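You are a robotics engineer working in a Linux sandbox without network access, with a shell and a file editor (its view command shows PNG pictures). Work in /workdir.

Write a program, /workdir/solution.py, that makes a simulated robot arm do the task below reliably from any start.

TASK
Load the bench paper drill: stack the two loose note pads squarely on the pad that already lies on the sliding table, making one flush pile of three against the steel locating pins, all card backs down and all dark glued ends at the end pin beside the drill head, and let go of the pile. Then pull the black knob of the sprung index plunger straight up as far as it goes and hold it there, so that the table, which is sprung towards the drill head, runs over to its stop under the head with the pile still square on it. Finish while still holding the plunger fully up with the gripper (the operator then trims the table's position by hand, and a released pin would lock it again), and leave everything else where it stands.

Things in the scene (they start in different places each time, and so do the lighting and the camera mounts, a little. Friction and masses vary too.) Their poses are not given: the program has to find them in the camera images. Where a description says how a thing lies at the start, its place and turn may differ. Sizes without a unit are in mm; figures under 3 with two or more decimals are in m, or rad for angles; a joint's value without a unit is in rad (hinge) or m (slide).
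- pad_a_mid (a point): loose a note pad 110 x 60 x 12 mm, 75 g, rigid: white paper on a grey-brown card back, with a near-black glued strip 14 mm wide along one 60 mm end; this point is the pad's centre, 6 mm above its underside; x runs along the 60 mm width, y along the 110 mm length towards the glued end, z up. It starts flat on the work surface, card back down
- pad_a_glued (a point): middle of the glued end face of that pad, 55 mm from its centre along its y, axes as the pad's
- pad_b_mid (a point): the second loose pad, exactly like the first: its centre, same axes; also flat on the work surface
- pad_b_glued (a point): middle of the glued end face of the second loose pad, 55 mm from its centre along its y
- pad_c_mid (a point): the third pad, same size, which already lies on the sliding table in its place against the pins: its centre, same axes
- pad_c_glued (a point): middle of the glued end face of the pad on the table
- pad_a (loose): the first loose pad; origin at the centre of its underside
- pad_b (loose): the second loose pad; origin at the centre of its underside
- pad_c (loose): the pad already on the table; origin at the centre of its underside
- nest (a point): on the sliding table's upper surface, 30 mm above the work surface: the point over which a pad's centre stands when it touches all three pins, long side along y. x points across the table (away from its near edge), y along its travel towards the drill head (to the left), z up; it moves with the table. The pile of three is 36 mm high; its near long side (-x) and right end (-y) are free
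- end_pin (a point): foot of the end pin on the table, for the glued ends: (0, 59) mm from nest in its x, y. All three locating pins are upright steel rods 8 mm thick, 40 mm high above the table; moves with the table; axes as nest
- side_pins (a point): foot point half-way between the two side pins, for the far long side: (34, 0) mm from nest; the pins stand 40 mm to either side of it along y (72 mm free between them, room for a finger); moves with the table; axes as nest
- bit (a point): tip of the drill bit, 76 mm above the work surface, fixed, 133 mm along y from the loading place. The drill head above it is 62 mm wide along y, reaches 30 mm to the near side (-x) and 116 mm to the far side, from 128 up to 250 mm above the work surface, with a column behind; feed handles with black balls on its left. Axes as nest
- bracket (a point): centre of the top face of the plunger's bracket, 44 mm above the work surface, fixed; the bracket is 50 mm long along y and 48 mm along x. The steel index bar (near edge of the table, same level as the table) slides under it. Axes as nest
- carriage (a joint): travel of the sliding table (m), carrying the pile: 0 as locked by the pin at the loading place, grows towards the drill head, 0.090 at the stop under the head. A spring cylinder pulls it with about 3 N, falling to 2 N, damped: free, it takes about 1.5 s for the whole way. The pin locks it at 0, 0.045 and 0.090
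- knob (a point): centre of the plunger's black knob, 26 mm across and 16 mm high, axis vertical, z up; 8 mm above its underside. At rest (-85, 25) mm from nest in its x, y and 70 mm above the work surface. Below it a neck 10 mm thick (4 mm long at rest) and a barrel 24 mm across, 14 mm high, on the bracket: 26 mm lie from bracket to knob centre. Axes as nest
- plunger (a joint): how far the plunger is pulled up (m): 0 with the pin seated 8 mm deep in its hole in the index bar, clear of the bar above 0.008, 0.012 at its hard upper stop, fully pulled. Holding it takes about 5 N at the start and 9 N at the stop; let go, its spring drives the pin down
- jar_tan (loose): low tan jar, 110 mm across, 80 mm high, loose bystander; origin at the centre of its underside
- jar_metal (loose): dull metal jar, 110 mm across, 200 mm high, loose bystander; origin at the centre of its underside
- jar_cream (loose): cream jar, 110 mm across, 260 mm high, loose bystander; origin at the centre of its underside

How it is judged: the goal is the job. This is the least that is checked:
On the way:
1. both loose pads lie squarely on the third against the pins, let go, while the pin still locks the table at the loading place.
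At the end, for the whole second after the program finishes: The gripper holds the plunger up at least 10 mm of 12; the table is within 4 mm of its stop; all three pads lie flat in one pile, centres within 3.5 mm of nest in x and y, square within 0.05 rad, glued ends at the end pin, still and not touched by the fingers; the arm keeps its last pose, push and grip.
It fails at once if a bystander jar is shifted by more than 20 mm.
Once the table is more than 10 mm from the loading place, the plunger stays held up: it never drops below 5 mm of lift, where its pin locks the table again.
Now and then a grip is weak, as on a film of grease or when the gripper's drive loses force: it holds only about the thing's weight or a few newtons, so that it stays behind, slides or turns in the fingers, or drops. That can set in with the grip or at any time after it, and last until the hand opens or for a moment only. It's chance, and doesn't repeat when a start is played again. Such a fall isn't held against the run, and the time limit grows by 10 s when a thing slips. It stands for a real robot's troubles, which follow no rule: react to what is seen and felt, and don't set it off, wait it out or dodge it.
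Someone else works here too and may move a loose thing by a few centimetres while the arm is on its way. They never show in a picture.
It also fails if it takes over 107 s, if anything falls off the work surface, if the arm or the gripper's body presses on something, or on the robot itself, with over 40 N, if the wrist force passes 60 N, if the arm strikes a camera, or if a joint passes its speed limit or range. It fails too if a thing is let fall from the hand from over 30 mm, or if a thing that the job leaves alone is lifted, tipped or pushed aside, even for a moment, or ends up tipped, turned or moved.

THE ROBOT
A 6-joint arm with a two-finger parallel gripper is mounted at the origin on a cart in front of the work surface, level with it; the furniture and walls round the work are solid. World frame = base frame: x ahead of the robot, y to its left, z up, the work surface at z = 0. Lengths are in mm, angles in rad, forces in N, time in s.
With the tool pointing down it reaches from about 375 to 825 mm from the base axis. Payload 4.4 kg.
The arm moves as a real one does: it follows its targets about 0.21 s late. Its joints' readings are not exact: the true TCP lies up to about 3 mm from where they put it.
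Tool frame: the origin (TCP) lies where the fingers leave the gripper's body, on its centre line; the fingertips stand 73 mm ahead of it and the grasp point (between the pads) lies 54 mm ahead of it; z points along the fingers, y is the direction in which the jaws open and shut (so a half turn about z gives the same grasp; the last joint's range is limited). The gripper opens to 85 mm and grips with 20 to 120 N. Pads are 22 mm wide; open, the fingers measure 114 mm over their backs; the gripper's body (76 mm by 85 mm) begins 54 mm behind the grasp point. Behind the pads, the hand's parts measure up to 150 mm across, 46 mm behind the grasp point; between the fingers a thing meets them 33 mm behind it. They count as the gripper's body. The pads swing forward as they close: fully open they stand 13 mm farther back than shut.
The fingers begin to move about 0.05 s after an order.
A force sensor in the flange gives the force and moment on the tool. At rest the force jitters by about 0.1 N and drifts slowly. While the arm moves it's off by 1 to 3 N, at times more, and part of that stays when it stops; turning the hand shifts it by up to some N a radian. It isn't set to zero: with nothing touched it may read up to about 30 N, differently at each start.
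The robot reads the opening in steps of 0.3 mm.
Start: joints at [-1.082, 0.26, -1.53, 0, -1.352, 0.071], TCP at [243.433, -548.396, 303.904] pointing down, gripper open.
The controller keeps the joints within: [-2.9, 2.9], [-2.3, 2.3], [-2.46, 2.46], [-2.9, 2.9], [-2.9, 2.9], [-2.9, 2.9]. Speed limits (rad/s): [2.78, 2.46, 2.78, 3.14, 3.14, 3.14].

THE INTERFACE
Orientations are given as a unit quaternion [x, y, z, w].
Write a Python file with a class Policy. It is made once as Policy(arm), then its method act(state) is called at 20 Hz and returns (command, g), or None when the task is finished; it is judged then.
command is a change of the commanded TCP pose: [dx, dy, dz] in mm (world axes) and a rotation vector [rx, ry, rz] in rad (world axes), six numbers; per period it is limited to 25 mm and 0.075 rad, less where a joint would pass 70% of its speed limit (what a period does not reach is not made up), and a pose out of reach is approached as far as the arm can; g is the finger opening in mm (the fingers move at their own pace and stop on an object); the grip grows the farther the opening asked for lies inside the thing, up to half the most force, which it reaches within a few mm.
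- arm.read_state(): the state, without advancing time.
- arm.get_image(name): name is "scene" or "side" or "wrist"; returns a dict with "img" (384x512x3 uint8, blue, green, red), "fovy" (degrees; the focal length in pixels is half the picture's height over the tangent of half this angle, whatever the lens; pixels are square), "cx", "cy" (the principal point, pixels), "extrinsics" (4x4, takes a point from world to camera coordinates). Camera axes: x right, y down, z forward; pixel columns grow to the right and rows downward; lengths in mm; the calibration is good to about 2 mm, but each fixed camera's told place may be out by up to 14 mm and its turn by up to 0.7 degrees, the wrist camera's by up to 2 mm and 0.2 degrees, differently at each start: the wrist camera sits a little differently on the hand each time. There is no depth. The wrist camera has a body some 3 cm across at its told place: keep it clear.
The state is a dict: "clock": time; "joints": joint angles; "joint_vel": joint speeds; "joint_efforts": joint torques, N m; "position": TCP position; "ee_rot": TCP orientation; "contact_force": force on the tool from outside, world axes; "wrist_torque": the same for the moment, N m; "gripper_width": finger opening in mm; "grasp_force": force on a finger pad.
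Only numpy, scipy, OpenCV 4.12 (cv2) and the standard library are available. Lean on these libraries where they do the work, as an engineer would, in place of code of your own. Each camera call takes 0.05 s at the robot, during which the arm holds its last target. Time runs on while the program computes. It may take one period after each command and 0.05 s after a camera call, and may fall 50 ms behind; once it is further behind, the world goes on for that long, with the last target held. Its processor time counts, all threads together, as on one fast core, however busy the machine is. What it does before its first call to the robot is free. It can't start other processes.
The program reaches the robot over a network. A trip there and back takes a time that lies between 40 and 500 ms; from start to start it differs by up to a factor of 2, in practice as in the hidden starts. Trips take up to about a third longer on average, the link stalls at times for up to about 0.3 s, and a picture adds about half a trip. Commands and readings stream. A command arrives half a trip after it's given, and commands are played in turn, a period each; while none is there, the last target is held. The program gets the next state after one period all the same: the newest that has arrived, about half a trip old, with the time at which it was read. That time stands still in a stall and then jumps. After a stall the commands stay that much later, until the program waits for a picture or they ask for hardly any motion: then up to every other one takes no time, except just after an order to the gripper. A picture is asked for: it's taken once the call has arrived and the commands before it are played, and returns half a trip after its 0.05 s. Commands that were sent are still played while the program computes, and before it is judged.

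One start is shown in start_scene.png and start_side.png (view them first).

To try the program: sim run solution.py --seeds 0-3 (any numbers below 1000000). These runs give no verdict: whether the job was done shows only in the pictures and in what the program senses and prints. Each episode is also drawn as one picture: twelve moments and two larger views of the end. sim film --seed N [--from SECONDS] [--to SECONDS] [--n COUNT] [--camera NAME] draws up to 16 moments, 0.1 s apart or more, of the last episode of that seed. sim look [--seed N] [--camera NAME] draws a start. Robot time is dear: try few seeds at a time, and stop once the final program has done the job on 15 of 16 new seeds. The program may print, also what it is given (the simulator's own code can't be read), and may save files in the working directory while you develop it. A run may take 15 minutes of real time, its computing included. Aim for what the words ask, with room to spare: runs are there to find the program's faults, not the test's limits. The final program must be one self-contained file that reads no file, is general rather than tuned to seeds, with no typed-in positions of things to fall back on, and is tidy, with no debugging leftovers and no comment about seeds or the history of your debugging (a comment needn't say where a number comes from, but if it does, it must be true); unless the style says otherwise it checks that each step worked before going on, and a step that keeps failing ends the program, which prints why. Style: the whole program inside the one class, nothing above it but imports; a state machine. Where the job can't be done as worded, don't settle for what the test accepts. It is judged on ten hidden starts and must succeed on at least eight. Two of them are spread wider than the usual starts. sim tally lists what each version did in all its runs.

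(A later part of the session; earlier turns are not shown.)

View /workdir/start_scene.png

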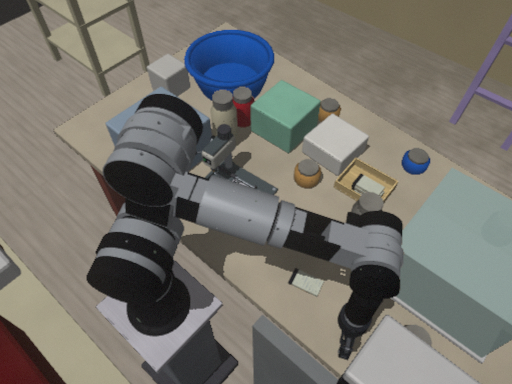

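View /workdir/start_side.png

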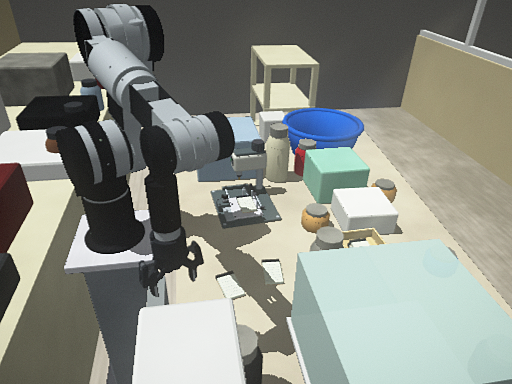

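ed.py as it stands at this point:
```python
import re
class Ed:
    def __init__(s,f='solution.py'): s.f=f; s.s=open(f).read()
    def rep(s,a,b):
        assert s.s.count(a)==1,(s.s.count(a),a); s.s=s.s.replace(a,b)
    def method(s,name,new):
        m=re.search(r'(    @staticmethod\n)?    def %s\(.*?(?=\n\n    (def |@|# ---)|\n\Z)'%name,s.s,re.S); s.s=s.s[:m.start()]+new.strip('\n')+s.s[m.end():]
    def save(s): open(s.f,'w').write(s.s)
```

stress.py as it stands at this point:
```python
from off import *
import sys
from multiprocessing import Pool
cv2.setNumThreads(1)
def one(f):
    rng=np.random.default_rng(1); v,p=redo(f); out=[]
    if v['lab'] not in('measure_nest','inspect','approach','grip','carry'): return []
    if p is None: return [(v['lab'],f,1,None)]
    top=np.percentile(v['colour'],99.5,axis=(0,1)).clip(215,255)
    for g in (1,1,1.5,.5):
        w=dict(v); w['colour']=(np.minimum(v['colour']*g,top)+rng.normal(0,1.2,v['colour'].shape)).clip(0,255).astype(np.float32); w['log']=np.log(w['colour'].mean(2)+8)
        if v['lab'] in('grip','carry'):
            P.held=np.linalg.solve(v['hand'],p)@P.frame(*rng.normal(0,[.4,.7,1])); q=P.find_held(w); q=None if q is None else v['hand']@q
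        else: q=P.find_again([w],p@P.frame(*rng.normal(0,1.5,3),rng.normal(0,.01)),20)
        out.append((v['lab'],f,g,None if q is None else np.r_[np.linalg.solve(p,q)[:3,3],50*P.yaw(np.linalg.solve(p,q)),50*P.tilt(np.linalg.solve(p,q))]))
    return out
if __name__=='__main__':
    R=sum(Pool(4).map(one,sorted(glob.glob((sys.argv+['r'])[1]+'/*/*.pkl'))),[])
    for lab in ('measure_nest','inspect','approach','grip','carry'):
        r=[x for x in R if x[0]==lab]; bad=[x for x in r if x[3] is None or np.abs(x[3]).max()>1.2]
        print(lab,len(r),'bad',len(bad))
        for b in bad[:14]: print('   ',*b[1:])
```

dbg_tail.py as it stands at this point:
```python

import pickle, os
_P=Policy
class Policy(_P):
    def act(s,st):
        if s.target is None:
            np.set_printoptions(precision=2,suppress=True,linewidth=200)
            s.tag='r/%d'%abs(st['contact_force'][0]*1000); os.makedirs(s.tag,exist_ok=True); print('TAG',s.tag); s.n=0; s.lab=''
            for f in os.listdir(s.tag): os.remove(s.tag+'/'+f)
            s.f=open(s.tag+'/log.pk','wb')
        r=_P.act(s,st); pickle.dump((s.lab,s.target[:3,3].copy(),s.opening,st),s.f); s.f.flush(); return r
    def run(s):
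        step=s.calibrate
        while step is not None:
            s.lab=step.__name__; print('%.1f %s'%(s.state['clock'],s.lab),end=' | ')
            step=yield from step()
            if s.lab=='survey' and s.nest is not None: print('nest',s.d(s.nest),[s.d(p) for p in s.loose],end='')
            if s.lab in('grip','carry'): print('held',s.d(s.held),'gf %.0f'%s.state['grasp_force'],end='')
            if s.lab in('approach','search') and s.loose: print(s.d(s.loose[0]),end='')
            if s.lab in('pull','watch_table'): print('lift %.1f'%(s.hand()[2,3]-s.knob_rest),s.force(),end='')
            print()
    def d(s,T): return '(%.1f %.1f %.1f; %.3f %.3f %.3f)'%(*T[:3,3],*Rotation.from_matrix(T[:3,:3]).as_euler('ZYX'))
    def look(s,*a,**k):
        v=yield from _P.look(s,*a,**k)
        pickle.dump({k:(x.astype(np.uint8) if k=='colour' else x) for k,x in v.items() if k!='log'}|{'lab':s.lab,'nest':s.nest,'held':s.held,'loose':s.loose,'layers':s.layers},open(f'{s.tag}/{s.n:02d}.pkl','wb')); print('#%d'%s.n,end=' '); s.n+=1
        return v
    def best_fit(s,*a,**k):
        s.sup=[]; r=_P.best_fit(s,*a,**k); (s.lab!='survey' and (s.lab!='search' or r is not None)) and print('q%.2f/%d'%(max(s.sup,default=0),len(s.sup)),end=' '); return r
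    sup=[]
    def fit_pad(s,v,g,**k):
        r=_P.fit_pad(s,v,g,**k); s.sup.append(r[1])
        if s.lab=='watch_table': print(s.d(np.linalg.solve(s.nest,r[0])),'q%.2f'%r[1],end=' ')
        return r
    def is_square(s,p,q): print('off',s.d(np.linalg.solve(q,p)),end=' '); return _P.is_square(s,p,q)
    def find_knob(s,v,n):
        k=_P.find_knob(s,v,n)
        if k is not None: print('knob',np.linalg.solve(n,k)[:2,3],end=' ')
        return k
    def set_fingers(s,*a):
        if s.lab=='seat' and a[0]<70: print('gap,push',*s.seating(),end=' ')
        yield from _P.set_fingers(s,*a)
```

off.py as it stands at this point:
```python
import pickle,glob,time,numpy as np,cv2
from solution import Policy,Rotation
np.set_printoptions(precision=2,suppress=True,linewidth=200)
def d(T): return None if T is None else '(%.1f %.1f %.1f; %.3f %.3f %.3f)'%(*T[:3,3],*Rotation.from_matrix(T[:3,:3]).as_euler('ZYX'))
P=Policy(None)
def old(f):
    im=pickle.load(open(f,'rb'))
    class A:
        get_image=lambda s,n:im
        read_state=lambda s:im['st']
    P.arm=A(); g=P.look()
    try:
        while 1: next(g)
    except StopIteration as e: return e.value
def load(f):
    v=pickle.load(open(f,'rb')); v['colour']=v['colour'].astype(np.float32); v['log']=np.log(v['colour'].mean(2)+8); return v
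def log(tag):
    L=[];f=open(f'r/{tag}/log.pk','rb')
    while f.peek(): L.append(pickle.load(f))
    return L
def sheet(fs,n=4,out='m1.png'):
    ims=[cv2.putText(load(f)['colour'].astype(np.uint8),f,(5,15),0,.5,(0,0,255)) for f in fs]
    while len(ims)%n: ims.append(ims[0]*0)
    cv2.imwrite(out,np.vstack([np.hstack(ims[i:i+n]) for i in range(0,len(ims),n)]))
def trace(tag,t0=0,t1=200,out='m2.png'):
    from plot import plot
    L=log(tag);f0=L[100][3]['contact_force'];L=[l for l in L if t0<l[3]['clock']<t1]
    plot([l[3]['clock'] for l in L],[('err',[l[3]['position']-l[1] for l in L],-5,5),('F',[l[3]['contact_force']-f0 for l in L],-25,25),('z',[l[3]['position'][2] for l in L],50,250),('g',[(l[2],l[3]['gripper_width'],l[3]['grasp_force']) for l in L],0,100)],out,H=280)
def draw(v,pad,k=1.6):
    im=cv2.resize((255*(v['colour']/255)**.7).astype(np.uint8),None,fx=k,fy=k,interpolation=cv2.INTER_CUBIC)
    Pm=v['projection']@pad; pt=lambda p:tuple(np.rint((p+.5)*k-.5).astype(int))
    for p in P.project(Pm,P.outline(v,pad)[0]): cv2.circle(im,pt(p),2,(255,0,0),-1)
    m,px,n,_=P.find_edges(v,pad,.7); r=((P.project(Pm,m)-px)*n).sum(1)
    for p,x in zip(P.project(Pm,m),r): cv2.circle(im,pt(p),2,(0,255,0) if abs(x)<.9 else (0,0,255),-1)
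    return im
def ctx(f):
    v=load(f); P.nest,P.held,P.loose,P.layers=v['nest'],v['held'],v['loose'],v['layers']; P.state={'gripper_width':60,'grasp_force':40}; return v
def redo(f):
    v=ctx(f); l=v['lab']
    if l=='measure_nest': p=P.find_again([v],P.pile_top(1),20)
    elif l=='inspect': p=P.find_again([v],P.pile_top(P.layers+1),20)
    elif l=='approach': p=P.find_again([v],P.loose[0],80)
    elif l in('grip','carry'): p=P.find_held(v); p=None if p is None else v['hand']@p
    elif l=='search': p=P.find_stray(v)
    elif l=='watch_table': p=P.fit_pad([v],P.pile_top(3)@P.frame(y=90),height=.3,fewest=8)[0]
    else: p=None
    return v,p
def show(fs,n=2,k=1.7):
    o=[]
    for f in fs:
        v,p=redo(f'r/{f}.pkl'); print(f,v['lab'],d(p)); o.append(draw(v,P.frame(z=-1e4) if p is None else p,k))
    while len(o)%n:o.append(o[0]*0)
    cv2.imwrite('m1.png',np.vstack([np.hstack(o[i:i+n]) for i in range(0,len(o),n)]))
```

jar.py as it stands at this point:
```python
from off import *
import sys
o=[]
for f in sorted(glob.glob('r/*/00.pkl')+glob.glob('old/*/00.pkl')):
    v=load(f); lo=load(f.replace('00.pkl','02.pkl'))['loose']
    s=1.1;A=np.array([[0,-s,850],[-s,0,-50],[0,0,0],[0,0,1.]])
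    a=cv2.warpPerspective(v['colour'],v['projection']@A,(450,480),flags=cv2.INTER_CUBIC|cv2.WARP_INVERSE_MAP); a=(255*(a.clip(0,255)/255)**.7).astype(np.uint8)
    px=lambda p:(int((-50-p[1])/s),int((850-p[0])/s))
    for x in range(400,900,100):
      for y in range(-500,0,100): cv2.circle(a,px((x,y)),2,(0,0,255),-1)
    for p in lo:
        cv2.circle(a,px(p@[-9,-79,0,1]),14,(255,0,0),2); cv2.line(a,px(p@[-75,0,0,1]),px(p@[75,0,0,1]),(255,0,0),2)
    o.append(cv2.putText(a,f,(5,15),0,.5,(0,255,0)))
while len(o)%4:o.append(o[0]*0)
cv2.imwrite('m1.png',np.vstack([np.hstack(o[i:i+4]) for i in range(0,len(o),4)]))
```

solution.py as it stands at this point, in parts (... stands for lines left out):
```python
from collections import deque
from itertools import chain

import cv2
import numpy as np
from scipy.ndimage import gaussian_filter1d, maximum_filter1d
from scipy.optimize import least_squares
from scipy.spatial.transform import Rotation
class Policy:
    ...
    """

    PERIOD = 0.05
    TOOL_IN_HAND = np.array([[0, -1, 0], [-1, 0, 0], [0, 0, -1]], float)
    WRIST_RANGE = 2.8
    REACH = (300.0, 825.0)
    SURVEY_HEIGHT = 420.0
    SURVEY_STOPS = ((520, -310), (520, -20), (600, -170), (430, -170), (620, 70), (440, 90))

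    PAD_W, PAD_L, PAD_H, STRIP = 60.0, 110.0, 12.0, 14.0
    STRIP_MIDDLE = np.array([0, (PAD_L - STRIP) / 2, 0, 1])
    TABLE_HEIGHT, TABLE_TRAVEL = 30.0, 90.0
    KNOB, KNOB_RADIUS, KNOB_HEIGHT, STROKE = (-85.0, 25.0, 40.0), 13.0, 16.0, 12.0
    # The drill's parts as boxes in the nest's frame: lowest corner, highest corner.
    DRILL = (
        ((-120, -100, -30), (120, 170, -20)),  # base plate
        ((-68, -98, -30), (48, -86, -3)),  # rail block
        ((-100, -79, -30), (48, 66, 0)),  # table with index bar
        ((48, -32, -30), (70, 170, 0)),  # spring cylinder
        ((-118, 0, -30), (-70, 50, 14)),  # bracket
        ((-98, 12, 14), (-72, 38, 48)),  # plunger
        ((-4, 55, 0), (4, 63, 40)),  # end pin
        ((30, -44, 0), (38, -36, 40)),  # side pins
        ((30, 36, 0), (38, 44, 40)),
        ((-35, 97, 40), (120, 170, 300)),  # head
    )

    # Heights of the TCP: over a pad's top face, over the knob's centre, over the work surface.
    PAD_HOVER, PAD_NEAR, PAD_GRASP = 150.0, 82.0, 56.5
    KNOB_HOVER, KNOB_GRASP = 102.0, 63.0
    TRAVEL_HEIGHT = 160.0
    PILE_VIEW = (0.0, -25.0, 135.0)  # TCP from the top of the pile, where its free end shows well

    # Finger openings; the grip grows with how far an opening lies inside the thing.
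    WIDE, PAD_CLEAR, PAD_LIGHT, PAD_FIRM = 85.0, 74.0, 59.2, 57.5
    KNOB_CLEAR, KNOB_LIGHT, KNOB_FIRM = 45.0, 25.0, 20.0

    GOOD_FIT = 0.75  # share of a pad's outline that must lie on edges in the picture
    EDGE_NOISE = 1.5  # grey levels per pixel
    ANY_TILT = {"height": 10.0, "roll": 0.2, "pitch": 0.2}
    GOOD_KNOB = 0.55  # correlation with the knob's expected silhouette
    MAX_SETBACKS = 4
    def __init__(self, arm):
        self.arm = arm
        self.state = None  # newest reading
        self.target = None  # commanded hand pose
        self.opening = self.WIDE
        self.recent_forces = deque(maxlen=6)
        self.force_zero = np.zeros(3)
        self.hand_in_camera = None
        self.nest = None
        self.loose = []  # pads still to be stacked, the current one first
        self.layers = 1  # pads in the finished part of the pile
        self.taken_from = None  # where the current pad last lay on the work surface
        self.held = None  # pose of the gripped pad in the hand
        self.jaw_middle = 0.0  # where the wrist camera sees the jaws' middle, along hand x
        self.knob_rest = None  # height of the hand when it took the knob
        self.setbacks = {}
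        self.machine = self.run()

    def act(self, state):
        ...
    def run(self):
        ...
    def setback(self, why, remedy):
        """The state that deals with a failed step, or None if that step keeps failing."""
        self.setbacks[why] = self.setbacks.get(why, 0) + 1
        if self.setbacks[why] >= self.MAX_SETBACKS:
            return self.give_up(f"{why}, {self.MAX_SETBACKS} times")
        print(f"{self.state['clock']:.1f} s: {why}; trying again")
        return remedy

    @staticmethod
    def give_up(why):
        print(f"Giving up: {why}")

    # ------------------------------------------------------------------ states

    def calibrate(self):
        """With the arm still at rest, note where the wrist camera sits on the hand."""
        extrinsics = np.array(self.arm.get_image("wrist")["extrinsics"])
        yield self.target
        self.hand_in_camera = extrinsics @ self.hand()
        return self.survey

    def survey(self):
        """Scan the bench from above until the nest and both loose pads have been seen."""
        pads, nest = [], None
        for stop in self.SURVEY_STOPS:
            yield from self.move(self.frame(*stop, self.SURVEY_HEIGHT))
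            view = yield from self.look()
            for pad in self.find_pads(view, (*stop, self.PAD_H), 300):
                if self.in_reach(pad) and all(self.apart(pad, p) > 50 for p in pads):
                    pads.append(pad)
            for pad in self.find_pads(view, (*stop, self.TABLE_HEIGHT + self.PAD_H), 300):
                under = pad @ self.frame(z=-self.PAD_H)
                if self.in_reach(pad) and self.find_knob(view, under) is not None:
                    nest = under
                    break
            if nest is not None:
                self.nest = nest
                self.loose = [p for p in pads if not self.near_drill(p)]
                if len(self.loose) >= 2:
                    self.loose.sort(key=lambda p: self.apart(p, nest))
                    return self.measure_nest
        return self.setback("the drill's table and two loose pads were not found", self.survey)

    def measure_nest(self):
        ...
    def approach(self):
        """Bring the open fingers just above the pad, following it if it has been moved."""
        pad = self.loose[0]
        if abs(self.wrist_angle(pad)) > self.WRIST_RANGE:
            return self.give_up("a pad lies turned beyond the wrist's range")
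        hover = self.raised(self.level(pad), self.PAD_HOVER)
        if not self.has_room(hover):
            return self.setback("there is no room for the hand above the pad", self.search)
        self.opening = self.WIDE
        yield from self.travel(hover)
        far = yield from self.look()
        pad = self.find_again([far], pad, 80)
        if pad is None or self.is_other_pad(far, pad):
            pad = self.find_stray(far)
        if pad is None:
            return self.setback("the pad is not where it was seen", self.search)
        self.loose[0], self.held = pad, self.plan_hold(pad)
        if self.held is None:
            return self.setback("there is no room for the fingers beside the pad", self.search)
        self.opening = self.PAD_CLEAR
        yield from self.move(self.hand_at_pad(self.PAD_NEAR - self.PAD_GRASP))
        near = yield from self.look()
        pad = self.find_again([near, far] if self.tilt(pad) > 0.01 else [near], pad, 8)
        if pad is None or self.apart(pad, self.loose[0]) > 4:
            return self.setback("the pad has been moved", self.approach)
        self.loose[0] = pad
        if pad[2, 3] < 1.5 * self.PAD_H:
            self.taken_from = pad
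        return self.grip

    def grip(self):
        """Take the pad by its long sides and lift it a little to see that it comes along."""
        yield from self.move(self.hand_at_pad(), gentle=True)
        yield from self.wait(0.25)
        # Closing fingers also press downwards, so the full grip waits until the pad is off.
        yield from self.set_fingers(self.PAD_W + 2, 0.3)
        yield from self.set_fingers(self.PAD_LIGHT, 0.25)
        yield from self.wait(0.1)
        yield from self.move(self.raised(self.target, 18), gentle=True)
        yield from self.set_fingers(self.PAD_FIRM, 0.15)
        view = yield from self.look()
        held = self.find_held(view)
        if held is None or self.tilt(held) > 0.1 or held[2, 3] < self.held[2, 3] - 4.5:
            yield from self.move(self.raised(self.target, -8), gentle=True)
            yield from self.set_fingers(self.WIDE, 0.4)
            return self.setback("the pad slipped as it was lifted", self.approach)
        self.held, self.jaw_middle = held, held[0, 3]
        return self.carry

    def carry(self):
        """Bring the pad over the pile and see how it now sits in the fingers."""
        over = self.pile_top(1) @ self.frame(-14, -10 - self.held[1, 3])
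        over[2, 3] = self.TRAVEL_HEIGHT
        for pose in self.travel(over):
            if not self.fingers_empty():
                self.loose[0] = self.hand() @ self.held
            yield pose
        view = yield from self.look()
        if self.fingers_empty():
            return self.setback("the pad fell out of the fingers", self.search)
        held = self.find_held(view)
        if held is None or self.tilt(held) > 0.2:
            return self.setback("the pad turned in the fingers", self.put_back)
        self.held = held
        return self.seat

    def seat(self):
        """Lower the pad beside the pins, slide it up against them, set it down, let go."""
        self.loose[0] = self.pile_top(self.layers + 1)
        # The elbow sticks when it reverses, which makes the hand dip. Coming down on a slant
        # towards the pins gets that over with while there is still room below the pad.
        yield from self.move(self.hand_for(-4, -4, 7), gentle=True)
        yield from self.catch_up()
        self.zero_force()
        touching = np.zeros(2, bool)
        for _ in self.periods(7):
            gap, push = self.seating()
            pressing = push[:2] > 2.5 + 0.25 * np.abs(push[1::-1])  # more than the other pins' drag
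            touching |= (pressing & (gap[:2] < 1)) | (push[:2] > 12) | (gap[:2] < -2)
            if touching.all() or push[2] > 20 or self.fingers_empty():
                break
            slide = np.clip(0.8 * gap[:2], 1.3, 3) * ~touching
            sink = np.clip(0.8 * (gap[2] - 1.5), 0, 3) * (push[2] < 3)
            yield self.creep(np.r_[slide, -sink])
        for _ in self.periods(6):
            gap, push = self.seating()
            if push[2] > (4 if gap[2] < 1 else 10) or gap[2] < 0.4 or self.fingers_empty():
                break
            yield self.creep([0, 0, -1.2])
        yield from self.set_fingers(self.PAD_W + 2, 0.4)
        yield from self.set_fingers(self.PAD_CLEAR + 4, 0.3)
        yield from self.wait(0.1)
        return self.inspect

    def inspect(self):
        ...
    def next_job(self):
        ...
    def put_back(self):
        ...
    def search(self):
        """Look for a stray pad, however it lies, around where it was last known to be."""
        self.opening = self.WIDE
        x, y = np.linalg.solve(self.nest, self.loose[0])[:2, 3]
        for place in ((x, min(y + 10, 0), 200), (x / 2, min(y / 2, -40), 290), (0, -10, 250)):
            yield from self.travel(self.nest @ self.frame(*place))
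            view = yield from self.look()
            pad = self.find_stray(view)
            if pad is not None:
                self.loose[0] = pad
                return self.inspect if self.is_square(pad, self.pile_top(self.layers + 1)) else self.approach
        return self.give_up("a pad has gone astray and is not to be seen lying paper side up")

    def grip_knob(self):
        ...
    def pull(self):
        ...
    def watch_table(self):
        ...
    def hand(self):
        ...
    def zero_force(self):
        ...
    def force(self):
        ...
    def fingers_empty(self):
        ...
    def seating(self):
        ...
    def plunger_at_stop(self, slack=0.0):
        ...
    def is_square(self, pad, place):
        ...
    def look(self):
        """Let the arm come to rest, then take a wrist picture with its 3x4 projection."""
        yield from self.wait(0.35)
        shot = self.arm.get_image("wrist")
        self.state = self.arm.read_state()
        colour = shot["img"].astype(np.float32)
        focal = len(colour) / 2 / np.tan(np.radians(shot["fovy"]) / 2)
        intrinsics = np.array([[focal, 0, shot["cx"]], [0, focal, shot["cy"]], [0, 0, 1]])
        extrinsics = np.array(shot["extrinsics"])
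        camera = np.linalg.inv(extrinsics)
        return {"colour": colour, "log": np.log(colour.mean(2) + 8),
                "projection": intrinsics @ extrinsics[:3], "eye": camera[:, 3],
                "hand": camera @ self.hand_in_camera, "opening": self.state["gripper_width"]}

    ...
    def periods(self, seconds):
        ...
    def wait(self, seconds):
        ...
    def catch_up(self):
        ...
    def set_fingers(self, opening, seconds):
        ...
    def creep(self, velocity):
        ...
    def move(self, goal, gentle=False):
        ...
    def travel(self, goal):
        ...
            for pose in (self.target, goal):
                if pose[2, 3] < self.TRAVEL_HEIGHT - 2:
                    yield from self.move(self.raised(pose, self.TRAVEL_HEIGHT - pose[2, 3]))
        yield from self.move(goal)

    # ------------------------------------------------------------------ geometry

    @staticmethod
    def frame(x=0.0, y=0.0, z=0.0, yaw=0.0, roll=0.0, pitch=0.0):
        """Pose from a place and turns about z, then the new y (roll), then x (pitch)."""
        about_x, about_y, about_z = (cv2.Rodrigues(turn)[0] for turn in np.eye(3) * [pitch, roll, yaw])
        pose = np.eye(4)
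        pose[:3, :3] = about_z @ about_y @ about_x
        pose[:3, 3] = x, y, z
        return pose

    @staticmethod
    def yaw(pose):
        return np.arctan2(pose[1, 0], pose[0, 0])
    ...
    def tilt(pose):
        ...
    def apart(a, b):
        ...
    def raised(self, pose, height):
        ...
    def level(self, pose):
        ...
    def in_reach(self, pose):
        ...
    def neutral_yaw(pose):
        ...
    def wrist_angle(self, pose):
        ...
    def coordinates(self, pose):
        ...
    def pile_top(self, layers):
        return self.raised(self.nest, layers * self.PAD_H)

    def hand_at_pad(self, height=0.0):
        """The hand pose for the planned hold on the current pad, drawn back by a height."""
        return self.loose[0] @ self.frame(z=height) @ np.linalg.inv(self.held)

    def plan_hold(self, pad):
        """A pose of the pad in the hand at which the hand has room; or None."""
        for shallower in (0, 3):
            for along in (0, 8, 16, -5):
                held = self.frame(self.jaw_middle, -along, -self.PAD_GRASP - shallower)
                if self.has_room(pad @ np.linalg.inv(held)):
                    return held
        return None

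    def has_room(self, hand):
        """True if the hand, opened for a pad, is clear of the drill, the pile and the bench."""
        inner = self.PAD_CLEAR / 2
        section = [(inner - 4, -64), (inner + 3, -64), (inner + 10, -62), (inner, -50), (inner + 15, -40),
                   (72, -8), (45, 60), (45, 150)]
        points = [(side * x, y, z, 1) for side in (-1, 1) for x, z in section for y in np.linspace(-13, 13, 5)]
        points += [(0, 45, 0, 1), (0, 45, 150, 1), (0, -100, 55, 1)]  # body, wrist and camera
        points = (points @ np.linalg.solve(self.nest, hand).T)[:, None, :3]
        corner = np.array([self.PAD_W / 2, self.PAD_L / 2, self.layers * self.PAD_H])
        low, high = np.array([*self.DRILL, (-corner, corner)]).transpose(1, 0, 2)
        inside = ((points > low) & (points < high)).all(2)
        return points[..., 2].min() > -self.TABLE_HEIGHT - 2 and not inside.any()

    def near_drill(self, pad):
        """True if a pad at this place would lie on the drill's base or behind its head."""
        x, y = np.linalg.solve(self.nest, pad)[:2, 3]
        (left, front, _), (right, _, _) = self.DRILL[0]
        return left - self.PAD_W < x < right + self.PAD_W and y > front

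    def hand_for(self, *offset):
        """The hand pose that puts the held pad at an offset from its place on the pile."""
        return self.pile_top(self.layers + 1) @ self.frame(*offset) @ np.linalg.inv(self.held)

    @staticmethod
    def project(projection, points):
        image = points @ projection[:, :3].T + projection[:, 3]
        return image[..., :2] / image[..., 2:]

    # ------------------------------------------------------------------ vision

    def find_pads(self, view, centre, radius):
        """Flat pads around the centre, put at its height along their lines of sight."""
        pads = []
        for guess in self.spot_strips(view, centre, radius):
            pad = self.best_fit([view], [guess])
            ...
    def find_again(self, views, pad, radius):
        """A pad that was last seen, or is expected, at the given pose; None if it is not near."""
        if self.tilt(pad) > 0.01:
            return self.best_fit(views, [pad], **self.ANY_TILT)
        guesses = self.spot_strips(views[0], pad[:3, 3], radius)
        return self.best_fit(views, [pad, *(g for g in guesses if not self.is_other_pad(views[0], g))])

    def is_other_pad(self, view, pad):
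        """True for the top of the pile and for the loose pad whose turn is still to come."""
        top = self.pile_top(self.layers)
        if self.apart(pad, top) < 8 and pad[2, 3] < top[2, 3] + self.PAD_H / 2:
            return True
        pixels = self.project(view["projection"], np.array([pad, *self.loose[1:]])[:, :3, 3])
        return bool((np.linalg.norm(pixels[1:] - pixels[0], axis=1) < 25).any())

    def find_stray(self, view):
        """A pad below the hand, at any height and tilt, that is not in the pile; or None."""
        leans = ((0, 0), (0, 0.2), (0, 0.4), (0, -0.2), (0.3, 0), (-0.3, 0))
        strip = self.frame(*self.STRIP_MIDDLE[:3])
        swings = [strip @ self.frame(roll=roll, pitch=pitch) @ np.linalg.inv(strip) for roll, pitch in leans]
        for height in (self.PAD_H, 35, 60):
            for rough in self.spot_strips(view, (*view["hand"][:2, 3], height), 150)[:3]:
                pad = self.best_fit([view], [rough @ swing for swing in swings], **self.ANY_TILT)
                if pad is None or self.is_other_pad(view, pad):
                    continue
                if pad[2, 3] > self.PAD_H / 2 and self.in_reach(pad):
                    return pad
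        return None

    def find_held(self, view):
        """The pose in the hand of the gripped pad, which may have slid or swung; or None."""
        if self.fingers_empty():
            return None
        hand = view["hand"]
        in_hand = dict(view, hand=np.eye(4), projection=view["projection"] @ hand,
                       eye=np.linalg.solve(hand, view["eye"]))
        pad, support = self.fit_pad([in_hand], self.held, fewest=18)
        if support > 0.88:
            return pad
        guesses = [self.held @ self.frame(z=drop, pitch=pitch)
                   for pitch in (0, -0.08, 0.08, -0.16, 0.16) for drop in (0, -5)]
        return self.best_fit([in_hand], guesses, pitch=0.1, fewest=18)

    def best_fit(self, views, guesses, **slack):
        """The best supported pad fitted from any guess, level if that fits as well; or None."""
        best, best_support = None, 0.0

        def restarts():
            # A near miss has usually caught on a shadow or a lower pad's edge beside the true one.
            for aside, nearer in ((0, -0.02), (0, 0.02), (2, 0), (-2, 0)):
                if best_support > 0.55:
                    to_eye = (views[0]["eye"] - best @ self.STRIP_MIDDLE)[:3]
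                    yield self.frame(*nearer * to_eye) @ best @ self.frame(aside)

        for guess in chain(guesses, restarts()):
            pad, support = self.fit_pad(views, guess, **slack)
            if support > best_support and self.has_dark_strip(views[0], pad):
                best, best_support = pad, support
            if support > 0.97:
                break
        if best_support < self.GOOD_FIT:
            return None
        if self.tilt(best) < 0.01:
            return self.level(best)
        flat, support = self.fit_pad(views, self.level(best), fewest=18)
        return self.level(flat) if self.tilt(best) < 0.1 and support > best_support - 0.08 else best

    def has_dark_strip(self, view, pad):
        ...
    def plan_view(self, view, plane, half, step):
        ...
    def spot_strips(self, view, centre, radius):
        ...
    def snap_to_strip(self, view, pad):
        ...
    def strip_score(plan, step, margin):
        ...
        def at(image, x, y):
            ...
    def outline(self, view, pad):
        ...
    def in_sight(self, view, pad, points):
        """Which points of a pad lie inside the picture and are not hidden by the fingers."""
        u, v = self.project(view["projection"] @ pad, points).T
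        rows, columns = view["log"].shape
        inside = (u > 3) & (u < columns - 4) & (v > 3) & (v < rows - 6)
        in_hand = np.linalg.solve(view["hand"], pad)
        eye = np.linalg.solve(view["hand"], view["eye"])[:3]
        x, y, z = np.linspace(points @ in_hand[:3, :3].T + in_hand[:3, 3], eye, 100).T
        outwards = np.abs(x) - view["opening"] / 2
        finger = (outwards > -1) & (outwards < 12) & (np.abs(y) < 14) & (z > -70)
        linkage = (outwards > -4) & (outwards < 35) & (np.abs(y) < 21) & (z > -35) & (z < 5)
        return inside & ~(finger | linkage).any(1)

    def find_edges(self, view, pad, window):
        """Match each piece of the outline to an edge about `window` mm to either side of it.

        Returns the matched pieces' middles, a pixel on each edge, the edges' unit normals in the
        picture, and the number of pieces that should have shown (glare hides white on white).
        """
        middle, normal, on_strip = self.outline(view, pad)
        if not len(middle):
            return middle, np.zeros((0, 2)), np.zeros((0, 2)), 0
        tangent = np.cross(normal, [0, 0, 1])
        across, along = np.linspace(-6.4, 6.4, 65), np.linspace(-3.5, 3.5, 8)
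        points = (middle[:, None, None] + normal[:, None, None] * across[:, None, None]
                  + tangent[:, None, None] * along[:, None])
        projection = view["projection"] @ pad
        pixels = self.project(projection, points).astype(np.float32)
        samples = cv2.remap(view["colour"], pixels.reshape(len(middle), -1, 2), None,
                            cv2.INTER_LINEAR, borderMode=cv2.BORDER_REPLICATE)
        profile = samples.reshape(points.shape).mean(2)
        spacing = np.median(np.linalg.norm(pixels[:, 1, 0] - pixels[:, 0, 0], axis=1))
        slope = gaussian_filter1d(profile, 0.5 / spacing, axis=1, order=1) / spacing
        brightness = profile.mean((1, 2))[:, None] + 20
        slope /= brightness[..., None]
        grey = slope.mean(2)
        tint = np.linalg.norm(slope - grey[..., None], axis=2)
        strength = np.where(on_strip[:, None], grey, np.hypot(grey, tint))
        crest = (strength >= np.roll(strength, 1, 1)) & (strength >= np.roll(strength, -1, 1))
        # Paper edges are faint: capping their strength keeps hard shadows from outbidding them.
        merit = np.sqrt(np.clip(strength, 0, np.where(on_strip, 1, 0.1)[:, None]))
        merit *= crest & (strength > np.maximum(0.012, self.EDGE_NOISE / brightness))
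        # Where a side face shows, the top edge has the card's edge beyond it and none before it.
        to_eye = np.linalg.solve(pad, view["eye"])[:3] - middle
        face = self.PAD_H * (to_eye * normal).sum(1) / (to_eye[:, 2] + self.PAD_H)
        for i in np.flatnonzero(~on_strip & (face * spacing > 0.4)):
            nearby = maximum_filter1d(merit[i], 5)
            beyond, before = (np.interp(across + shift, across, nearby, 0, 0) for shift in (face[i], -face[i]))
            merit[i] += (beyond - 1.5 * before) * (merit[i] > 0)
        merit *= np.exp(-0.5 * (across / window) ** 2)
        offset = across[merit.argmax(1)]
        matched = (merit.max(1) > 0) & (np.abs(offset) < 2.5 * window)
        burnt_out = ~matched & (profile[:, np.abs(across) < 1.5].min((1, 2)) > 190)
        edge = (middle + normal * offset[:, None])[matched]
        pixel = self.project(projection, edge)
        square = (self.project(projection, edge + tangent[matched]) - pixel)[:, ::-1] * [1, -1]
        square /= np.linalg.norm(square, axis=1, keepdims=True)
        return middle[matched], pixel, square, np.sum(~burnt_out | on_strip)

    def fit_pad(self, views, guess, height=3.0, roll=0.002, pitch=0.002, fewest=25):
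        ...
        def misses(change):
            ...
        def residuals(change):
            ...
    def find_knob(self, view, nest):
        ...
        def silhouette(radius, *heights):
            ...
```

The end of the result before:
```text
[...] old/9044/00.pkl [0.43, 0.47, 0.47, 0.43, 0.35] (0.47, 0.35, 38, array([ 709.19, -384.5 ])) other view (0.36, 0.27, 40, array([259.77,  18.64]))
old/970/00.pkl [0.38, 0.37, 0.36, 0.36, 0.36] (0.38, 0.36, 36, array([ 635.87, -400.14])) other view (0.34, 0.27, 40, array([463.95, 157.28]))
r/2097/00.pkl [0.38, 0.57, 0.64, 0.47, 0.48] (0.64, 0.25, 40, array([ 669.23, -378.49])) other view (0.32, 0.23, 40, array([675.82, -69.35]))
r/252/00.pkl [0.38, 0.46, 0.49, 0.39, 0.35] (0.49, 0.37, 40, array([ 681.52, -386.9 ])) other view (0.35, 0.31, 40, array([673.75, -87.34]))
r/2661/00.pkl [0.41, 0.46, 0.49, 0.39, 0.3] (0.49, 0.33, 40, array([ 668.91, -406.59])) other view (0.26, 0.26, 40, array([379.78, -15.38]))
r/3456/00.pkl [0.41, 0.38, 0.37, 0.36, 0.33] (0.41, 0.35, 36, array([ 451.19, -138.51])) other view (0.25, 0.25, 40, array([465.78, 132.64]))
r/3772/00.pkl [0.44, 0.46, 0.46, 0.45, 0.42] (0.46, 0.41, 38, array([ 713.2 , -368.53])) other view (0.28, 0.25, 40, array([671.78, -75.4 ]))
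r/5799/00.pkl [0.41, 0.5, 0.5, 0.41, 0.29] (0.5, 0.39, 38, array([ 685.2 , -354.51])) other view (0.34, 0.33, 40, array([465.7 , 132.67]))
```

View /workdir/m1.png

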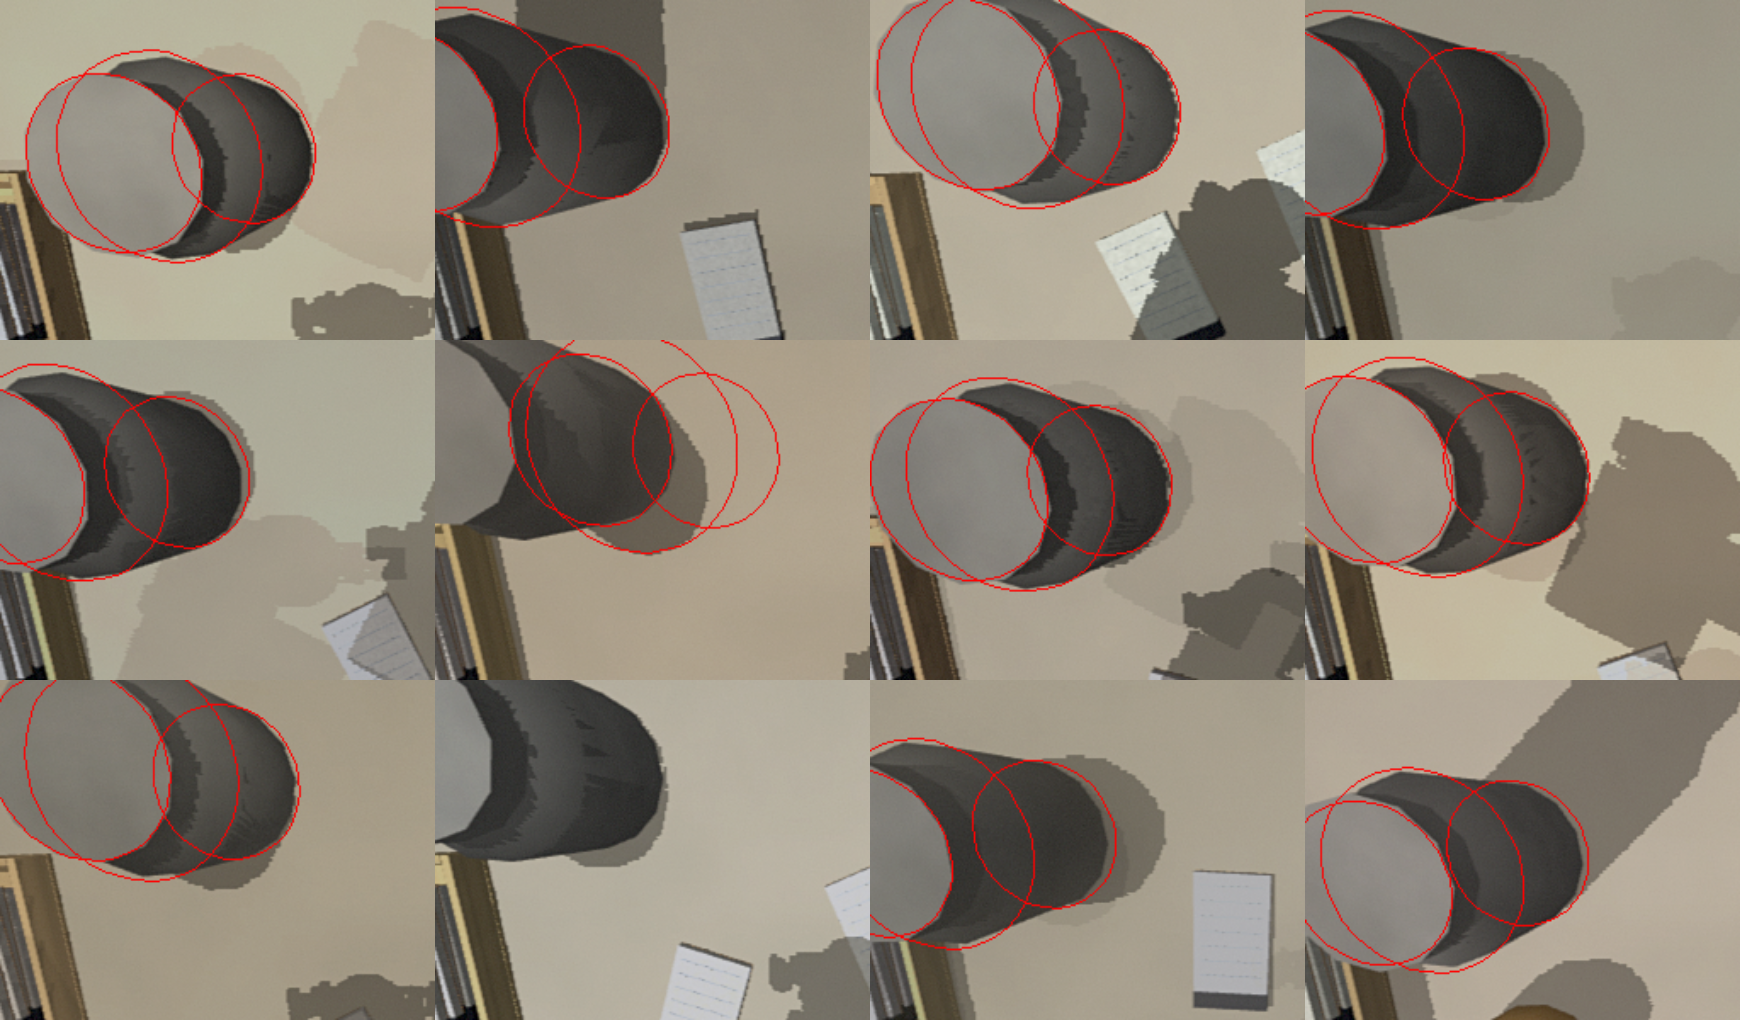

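```bash
cd /workdir; export OMP_NUM_THREADS=1 OPENBLAS_NUM_THREADS=1; python3 - <<'E'
from ed import Ed
e=Ed()
e.rep("((520, -310), (520, -20)","((550, -335), (520, -30)")
e.rep('''    # The drill's parts''','''    JAR_RIMS = ((0, 54), (145, 54), (200, 40))  # height and radius of the metal jar's foot, shoulder, lid
    # The drill's parts''')
e.rep('''    # Finger openings;''','''    # Ways to hold a pad, best first: fingers' offset and hand's lean towards the glued end.
    HOLDS = ((0, 0), (8, 0), (8, 0.1), (10, 0.2), (16, 0), (16, 0.2))

    # Finger openings;''')
e.rep('''        self.loose = []''','''        self.jar = None  # x, y of the metal jar, which is tall enough to meet the wrist camera
        self.loose = []''')
e.rep('''        pads, nest = [], None
''','''        pads, jars, nest = [], [], None
''')
e.rep('''            for pad in self.find_pads(view, (*stop, self.PAD_H), 300):''','''            jars.append(self.find_jar(view))
            self.jar = max(jars, key=lambda jar: jar[1])[0]
            for pad in self.find_pads(view, (*stop, self.PAD_H), 300):''')
e.rep('''    def find_knob(''','''    def find_jar(self, view):
        """The place where the picture's edges best follow the metal jar's rims, and its score."""
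        step, centre, score = 2.0, view["hand"][:2, 3], 0.0
        y, x = np.mgrid[-30:31, -30:31] * step
        for height, radius in self.JAR_RIMS:
            plan = cv2.GaussianBlur(self.plan_view(view, self.frame(*centre, height), 340, step)[0], (0, 0), 0.8)
            slope = cv2.Sobel(plan, -1, 1, 0) + 1j * cv2.Sobel(plan, -1, 0, 1)
            edge = slope ** 2 / (np.abs(slope) ** 2 + 0.04)  # doubled angle: either side may be darker
            ring = np.abs(np.hypot(x, y) - radius) < 3
            radial = ring * np.exp(2j * np.arctan2(y, x)) / ring.sum()
            score += cv2.filter2D(edge.real, -1, radial.real) + cv2.filter2D(edge.imag, -1, radial.imag)
        _, best, _, cell = cv2.minMaxLoc(score)
        return centre + (np.array(cell) - len(score) // 2) * step, best

    def find_knob(''')
e.method('plan_hold','''
    def plan_hold(self, pad):
        """A pose of the pad in the hand at which the hand has room; or None."""
        for shallower, (along, lean) in product((0, 3), self.HOLDS):
            corner_dip = 8 * lean
            hand = (self.frame(0, along, shallower + corner_dip, pitch=-lean)
                    @ self.frame(-self.jaw_middle, 0, self.PAD_GRASP))
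            if self.has_room(pad @ hand):
                return np.linalg.inv(hand)
        return None
''')
e.rep("import chain","import chain, product")
e.method('has_room','''
    def has_room(self, hand):
        """True if the hand, opened for a pad, is clear of everything known to stand around."""
        inner = self.PAD_CLEAR / 2
        section = [(inner - 4, -64), (inner + 3, -64), (inner + 10, -62), (inner, -50), (inner + 15, -40),
                   (72, -8), (45, 60), (45, 150)]
        points = [(side * x, y, z) for side in (-1, 1) for x, z in section for y in np.linspace(-13, 13, 5)]
        points += [(0, 45, 0), (0, 45, 150)]
        camera = np.linalg.inv(self.hand_in_camera)[:3, 3]
        points += [camera + (25 * np.cos(a), 25 * np.sin(a), -20) for a in np.linspace(0, 2 * np.pi, 13)]
        return not self.blocked(self.transform(hand, points), self.loose[1:])

    def blocked(self, points, pads=()):
        """True if any point lies in the bench, the drill, the pile, the metal jar or these pads."""
        corner = np.array([self.PAD_W / 2, self.PAD_L / 2, 0])
        boxes = [(self.nest, *box) for box in self.DRILL]
        boxes += [(pad, -corner - (0, 0, 3 * self.PAD_H), corner) for pad in (self.pile_top(self.layers), *pads)]
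        for pose, low, high in boxes:
            local = self.transform(np.linalg.inv(pose), points)
            if ((local > low) & (local < high)).all(1).any():
                return True
        height, radius = np.max(self.JAR_RIMS, axis=0)
        in_jar = (np.linalg.norm(points[:, :2] - self.jar, axis=1) < radius) & (points[:, 2] < height)
        return in_jar.any() or points[:, 2].min() < -2

    def could_lie(self, pad):
        """False for a pose at which a loose pad would be sunk halfway into something."""
        middle_sheet = list(product((-22, 0, 22), np.linspace(-47, 47, 9), [-self.PAD_H / 2]))
        return not self.blocked(self.transform(pad, middle_sheet))
''')
e.rep('''    @staticmethod
    def project(projection, points):
        image = points @ projection[:, :3].T + projection[:, 3]
''','''    @staticmethod
    def transform(matrix, points):
        return np.asarray(points) @ matrix[:3, :3].T + matrix[:3, 3]

    def project(self, projection, points):
        image = self.transform(projection, points)
''')
e.rep("np.linspace(points @ in_hand[:3, :3].T + in_hand[:3, 3], eye, 100)","np.linspace(self.transform(in_hand, points), eye, 100)")
e.rep('''        if self.held is None:
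            return self.setback("there is no room for the fingers beside the pad", self.search)
        self.opening = self.PAD_CLEAR
''','''        if self.held is None:
            if not self.near_drill(pad):
                self.loose.reverse()  # the other pad may be what is in the way
            return self.setback("there is no room for the hand beside the pad", self.approach)
        self.opening = self.PAD_CLEAR
        if self.tilt(self.held) > 0.05:
            yield from self.move(self.hand_at_pad(self.PAD_HOVER - self.PAD_GRASP))
''')
e.rep("        if pad is None or self.is_other_pad(far, pad):","        if pad is None or self.is_other_pad(far, pad) or not self.could_lie(pad):")
e.rep('''        if held is None or self.tilt(held) > 0.1 or held[2, 3] < self.held[2, 3] - 4.5:
            yield from self.move(self.raised(self.target, -8), gentle=True)
''','''        slip = None if held is None else np.linalg.solve(self.held, held)
        if slip is None or self.tilt(slip) > 0.1 or slip[2, 3] < -4.5:
            yield from self.while_holding(self.move(self.raised(self.target, -6), gentle=True))
''')
e.rep('''        over = self.pile_top(1) @ self.frame(-14, -10 - self.held[1, 3])
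''','''        over = self.hand_for(-16, -12, 0)
''')
e.rep("if held is None or self.tilt(held) > 0.2:","if held is None or self.tilt(held) > 0.23:")
e.rep('''        yield from self.move(self.hand_for(-4, -4, 7), gentle=True)
''','''        yield from self.while_holding(self.move(self.hand_for(-5, -5, 12), gentle=True))
''')
e.rep("sink = np.clip(0.8 * (gap[2] - 1.5), 0, 3)","sink = np.clip(0.7 * (gap[2] - 1.5), 0, 4)")
e.rep('''    def set_fingers(''','''    def while_holding(self, poses):
        """The given motion, cut short if the pad leaves the fingers."""
        return takewhile(lambda _: not self.fingers_empty(), poses)

    def set_fingers(''')
e.rep("chain, product","chain, product, takewhile")
e.rep("(x, min(y + 10, 0), 200)","(x, min(y - 10, 0), 200)")
e.method('is_other_pad','''
    def is_other_pad(self, view, pad):
        """True if this is, by its place in the picture, the pad whose turn is still to come."""
        pixels = self.project(view["projection"], np.array([pad, *self.loose[1:]])[:, :3, 3])
        return (np.linalg.norm(pixels[1:] - pixels[0], axis=1) < 25).any()
''')
e.method('find_stray','''
    def find_stray(self, view):
        """The current pad, lying somewhere below the hand at any height and tilt; or None."""
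        leans = ((0, 0), (0, 0.2), (0, 0.4), (0, -0.2), (0.3, 0), (-0.3, 0))
        strip = self.frame(*self.STRIP_MIDDLE[:3])
        swings = [strip @ self.frame(roll=roll, pitch=pitch) @ np.linalg.inv(strip) for roll, pitch in leans]
        below = self.transform(view["hand"], (0, -30, 0))[:2]
        pile_strip = self.project(view["projection"] @ self.pile_top(self.layers), self.STRIP_MIDDLE[:3])

        def is_new(pad):
            pixel = self.project(view["projection"] @ pad, self.STRIP_MIDDLE[:3])
            return not self.is_other_pad(view, pad) and (np.linalg.norm(pixel - pile_strip) > 8 or self.could_lie(pad))

        rough = []
        for height in (self.PAD_H, self.TABLE_HEIGHT + self.PAD_H, self.pile_top(self.layers + 1)[2, 3] + 3):
            rough += list(filter(is_new, self.spot_strips(view, (*below, height), 170)))[:2]
        guesses = [pad @ swing for swing in swings for pad in rough]
        return self.best_fit([view], guesses, lambda pad: self.in_reach(pad) and self.could_lie(pad), **self.ANY_TILT)
''')
e.rep("def best_fit(self, views, guesses, **slack):","def best_fit(self, views, guesses, allowed=lambda pad: True, **slack):")
e.rep("and self.has_dark_strip(views[0], pad):","and self.has_dark_strip(views[0], pad) and allowed(pad):")
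e.method('find_held','''
    def find_held(self, view):
        """The pose in the hand of the gripped pad, which may have slid or swung; or None."""
        if self.fingers_empty():
            return None
        expected = view["hand"] @ self.held
        from_pad = dict(view, hand=np.linalg.inv(self.held), projection=view["projection"] @ expected,
                        eye=np.linalg.solve(expected, view["eye"]))
        slip, support = self.fit_pad([from_pad], np.eye(4), fewest=18)
        if support < (self.GOOD_FIT if np.linalg.norm(slip[:3, 3]) < 0.7 else 0.88):
            guesses = [self.frame(z=drop, pitch=pitch) for pitch in (0, -0.08, 0.08, -0.16, 0.16) for drop in (0, -5)]
            slip = self.best_fit([from_pad], guesses, pitch=0.1, fewest=18)
        return None if slip is None else self.held @ slip
''')
e.rep('''        return {"colour": colour, "log": np.log(colour.mean(2) + 8),
                "projection": intrinsics @ extrinsics[:3], "eye": camera[:, 3],''','''        projection = intrinsics @ extrinsics[:3]
        pile = np.zeros(colour.shape[:2], np.uint8)
        if self.held is not None:
            corners = np.array([(-1, -1, 0), (-1, 1, 0), (1, 1, 0), (1, -1, 0)]) * (self.PAD_W / 2, self.PAD_L / 2, 0)
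            cv2.fillConvexPoly(pile, self.project(projection @ self.pile_top(self.layers), corners).astype(np.int32), 1)
        return {"colour": colour, "log": np.log(colour.mean(2) + 8), "pile": pile > 0,
                "projection": projection, "eye": camera[:, 3],''')
e.rep('''        burnt_out = ~matched & (profile[:, np.abs(across) < 1.5].min((1, 2)) > 190)
''','''        u, v = self.project(projection, middle).astype(int).T
        glare = ~on_strip & (profile[:, np.abs(across) < 1.5].min((1, 2)) > 190)
        excused = ~matched & (glare | view["pile"][v, u])
''')
e.rep("np.sum(~burnt_out | on_strip)","np.sum(~excused)")
e.rep("that should have shown (glare hides white on white).","that should have shown (not so in glare or against the pile).")
e.save()
e=Ed('off.py')
e.rep("v['log']=np.log(v['colour'].mean(2)+8); return v","""v['log']=np.log(v['colour'].mean(2)+8)
    if 'pile' not in v:
        m=np.zeros((384,512),np.uint8)
        if v['held'] is not None: cv2.fillConvexPoly(m,P.project(v['projection']@P.raised(v['nest'],12*v['layers']),np.array([(-30,-55,0),(-30,55,0),(30,55,0),(30,-55,0)])).astype(np.int32),1)
        v['pile']=m>0
    return v""")
e.rep("P=Policy(None)","P=Policy(None);P.jar=np.array([700,-400])");e.save()
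e=Ed('dbg_tail.py');e.rep("print('nest',","print('jar',s.jar,'nest',");e.save()
from off import *
for f in sorted(glob.glob('r/*/00.pkl')+glob.glob('old/*/00.pkl')): print(f,P.find_jar(load(f)),P.find_jar(load(f.replace('00.p','01.p'))))
for f in sorted(glob.glob('r/*/*.pkl')):
    if load(f)['lab']=='search': t=time.time(); v,p=redo(f); print(f,d(p),p is not None and P.fit_pad([v],p)[1],round(time.time()-t,1))
E
python3 stress.py
```

```text
old/1494/00.pkl (array([ 659.22, -372.48]), 1.6446996927261353) (array([811.77, -37.35]), 0.8490655422210693)
old/304/00.pkl (array([ 719.8 , -392.19]), 1.360836148262024) (array([513.89,   7.23]), 0.8943463563919067)
old/3539/00.pkl (array([ 661.21, -402.51]), 1.4567146301269531) (array([787.78, -41.37]), 0.7173671722412109)
old/3637/00.pkl (array([ 712.1 , -390.69]), 1.3225741386413574) (array([733.8 ,  88.67]), 0.5816890597343445)
old/9044/00.pkl (array([ 711.19, -382.5 ]), 1.2922080755233765) (array([499.77,  10.64]), 0.6857820749282837)
old/970/00.pkl (array([ 709.87, -406.14]), 0.8999951481819153) (array([837.95, -34.72]), 0.6915311813354492)
r/2097/00.pkl (array([ 669.23, -378.49]), 1.5708215236663818) (array([539.82,  28.65]), 0.795208752155304)
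r/252/00.pkl (array([ 681.52, -386.9 ]), 1.4693820476531982) (array([527.75,  -9.34]), 0.7718986868858337)
r/2661/00.pkl (array([ 668.91, -406.59]), 1.1545114517211914) (array([527.78,  22.62]), 0.8572704195976257)
r/3456/00.pkl (array([ 719.19, -416.51]), 0.9871758818626404) (array([569.78,  28.64]), 0.6651569604873657)
r/3772/00.pkl (array([ 717.2 , -368.53]), 1.1937665939331055) (array([491.78, 138.6 ]), 0.6704751253128052)
r/5799/00.pkl (array([ 689.2 , -354.51]), 1.409345269203186) (array([643.7 , 170.67]), 0.7649271488189697)
r/2097/07.pkl (599.3 -79.0 11.8; -0.165 0.000 0.000) 0.9996314163492872 0.9
r/2097/09.pkl (597.8 -78.7 14.6; -0.163 0.000 0.000) 0.8783399015156068 0.9
r/2097/10.pkl (598.5 -79.1 13.4; -0.163 0.000 0.000) 1.0 0.8
r/252/07.pkl None False 1.6
r/252/08.pkl (472.4 -99.9 29.7; 0.007 -0.012 0.328) 0.9976871796163729 0.8
r/2661/07.pkl None False 1.6
r/3772/07.pkl (481.7 33.5 44.2; 0.235 -0.038 0.321) 0.9471720772213846 1.7
measure_nest 24 bad 0
inspect 48 bad 0
approach 132 bad 5
    r/2097/08.pkl 1.5 [-0.1  -0.11 -3.46 -0.21  4.44]
    r/2661/08.pkl 1 [ 0.09 -0.07 -1.89  0.25  1.58]
    r/2661/08.pkl 1 [ 0.1  -0.03 -1.62  0.2   1.64]
    r/2661/08.pkl 1.5 [-3.59  1.25 15.83  1.94 15.54]
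    r/3772/08.pkl 1.5 [ 0.01  0.2   0.31 -0.02  1.24]
grip 64 bad 0
carry 52 bad 4
    r/2097/06.pkl 1 None
    r/252/06.pkl 1 None
    r/2661/06.pkl 1 None
    r/3772/06.pkl 1 None
```

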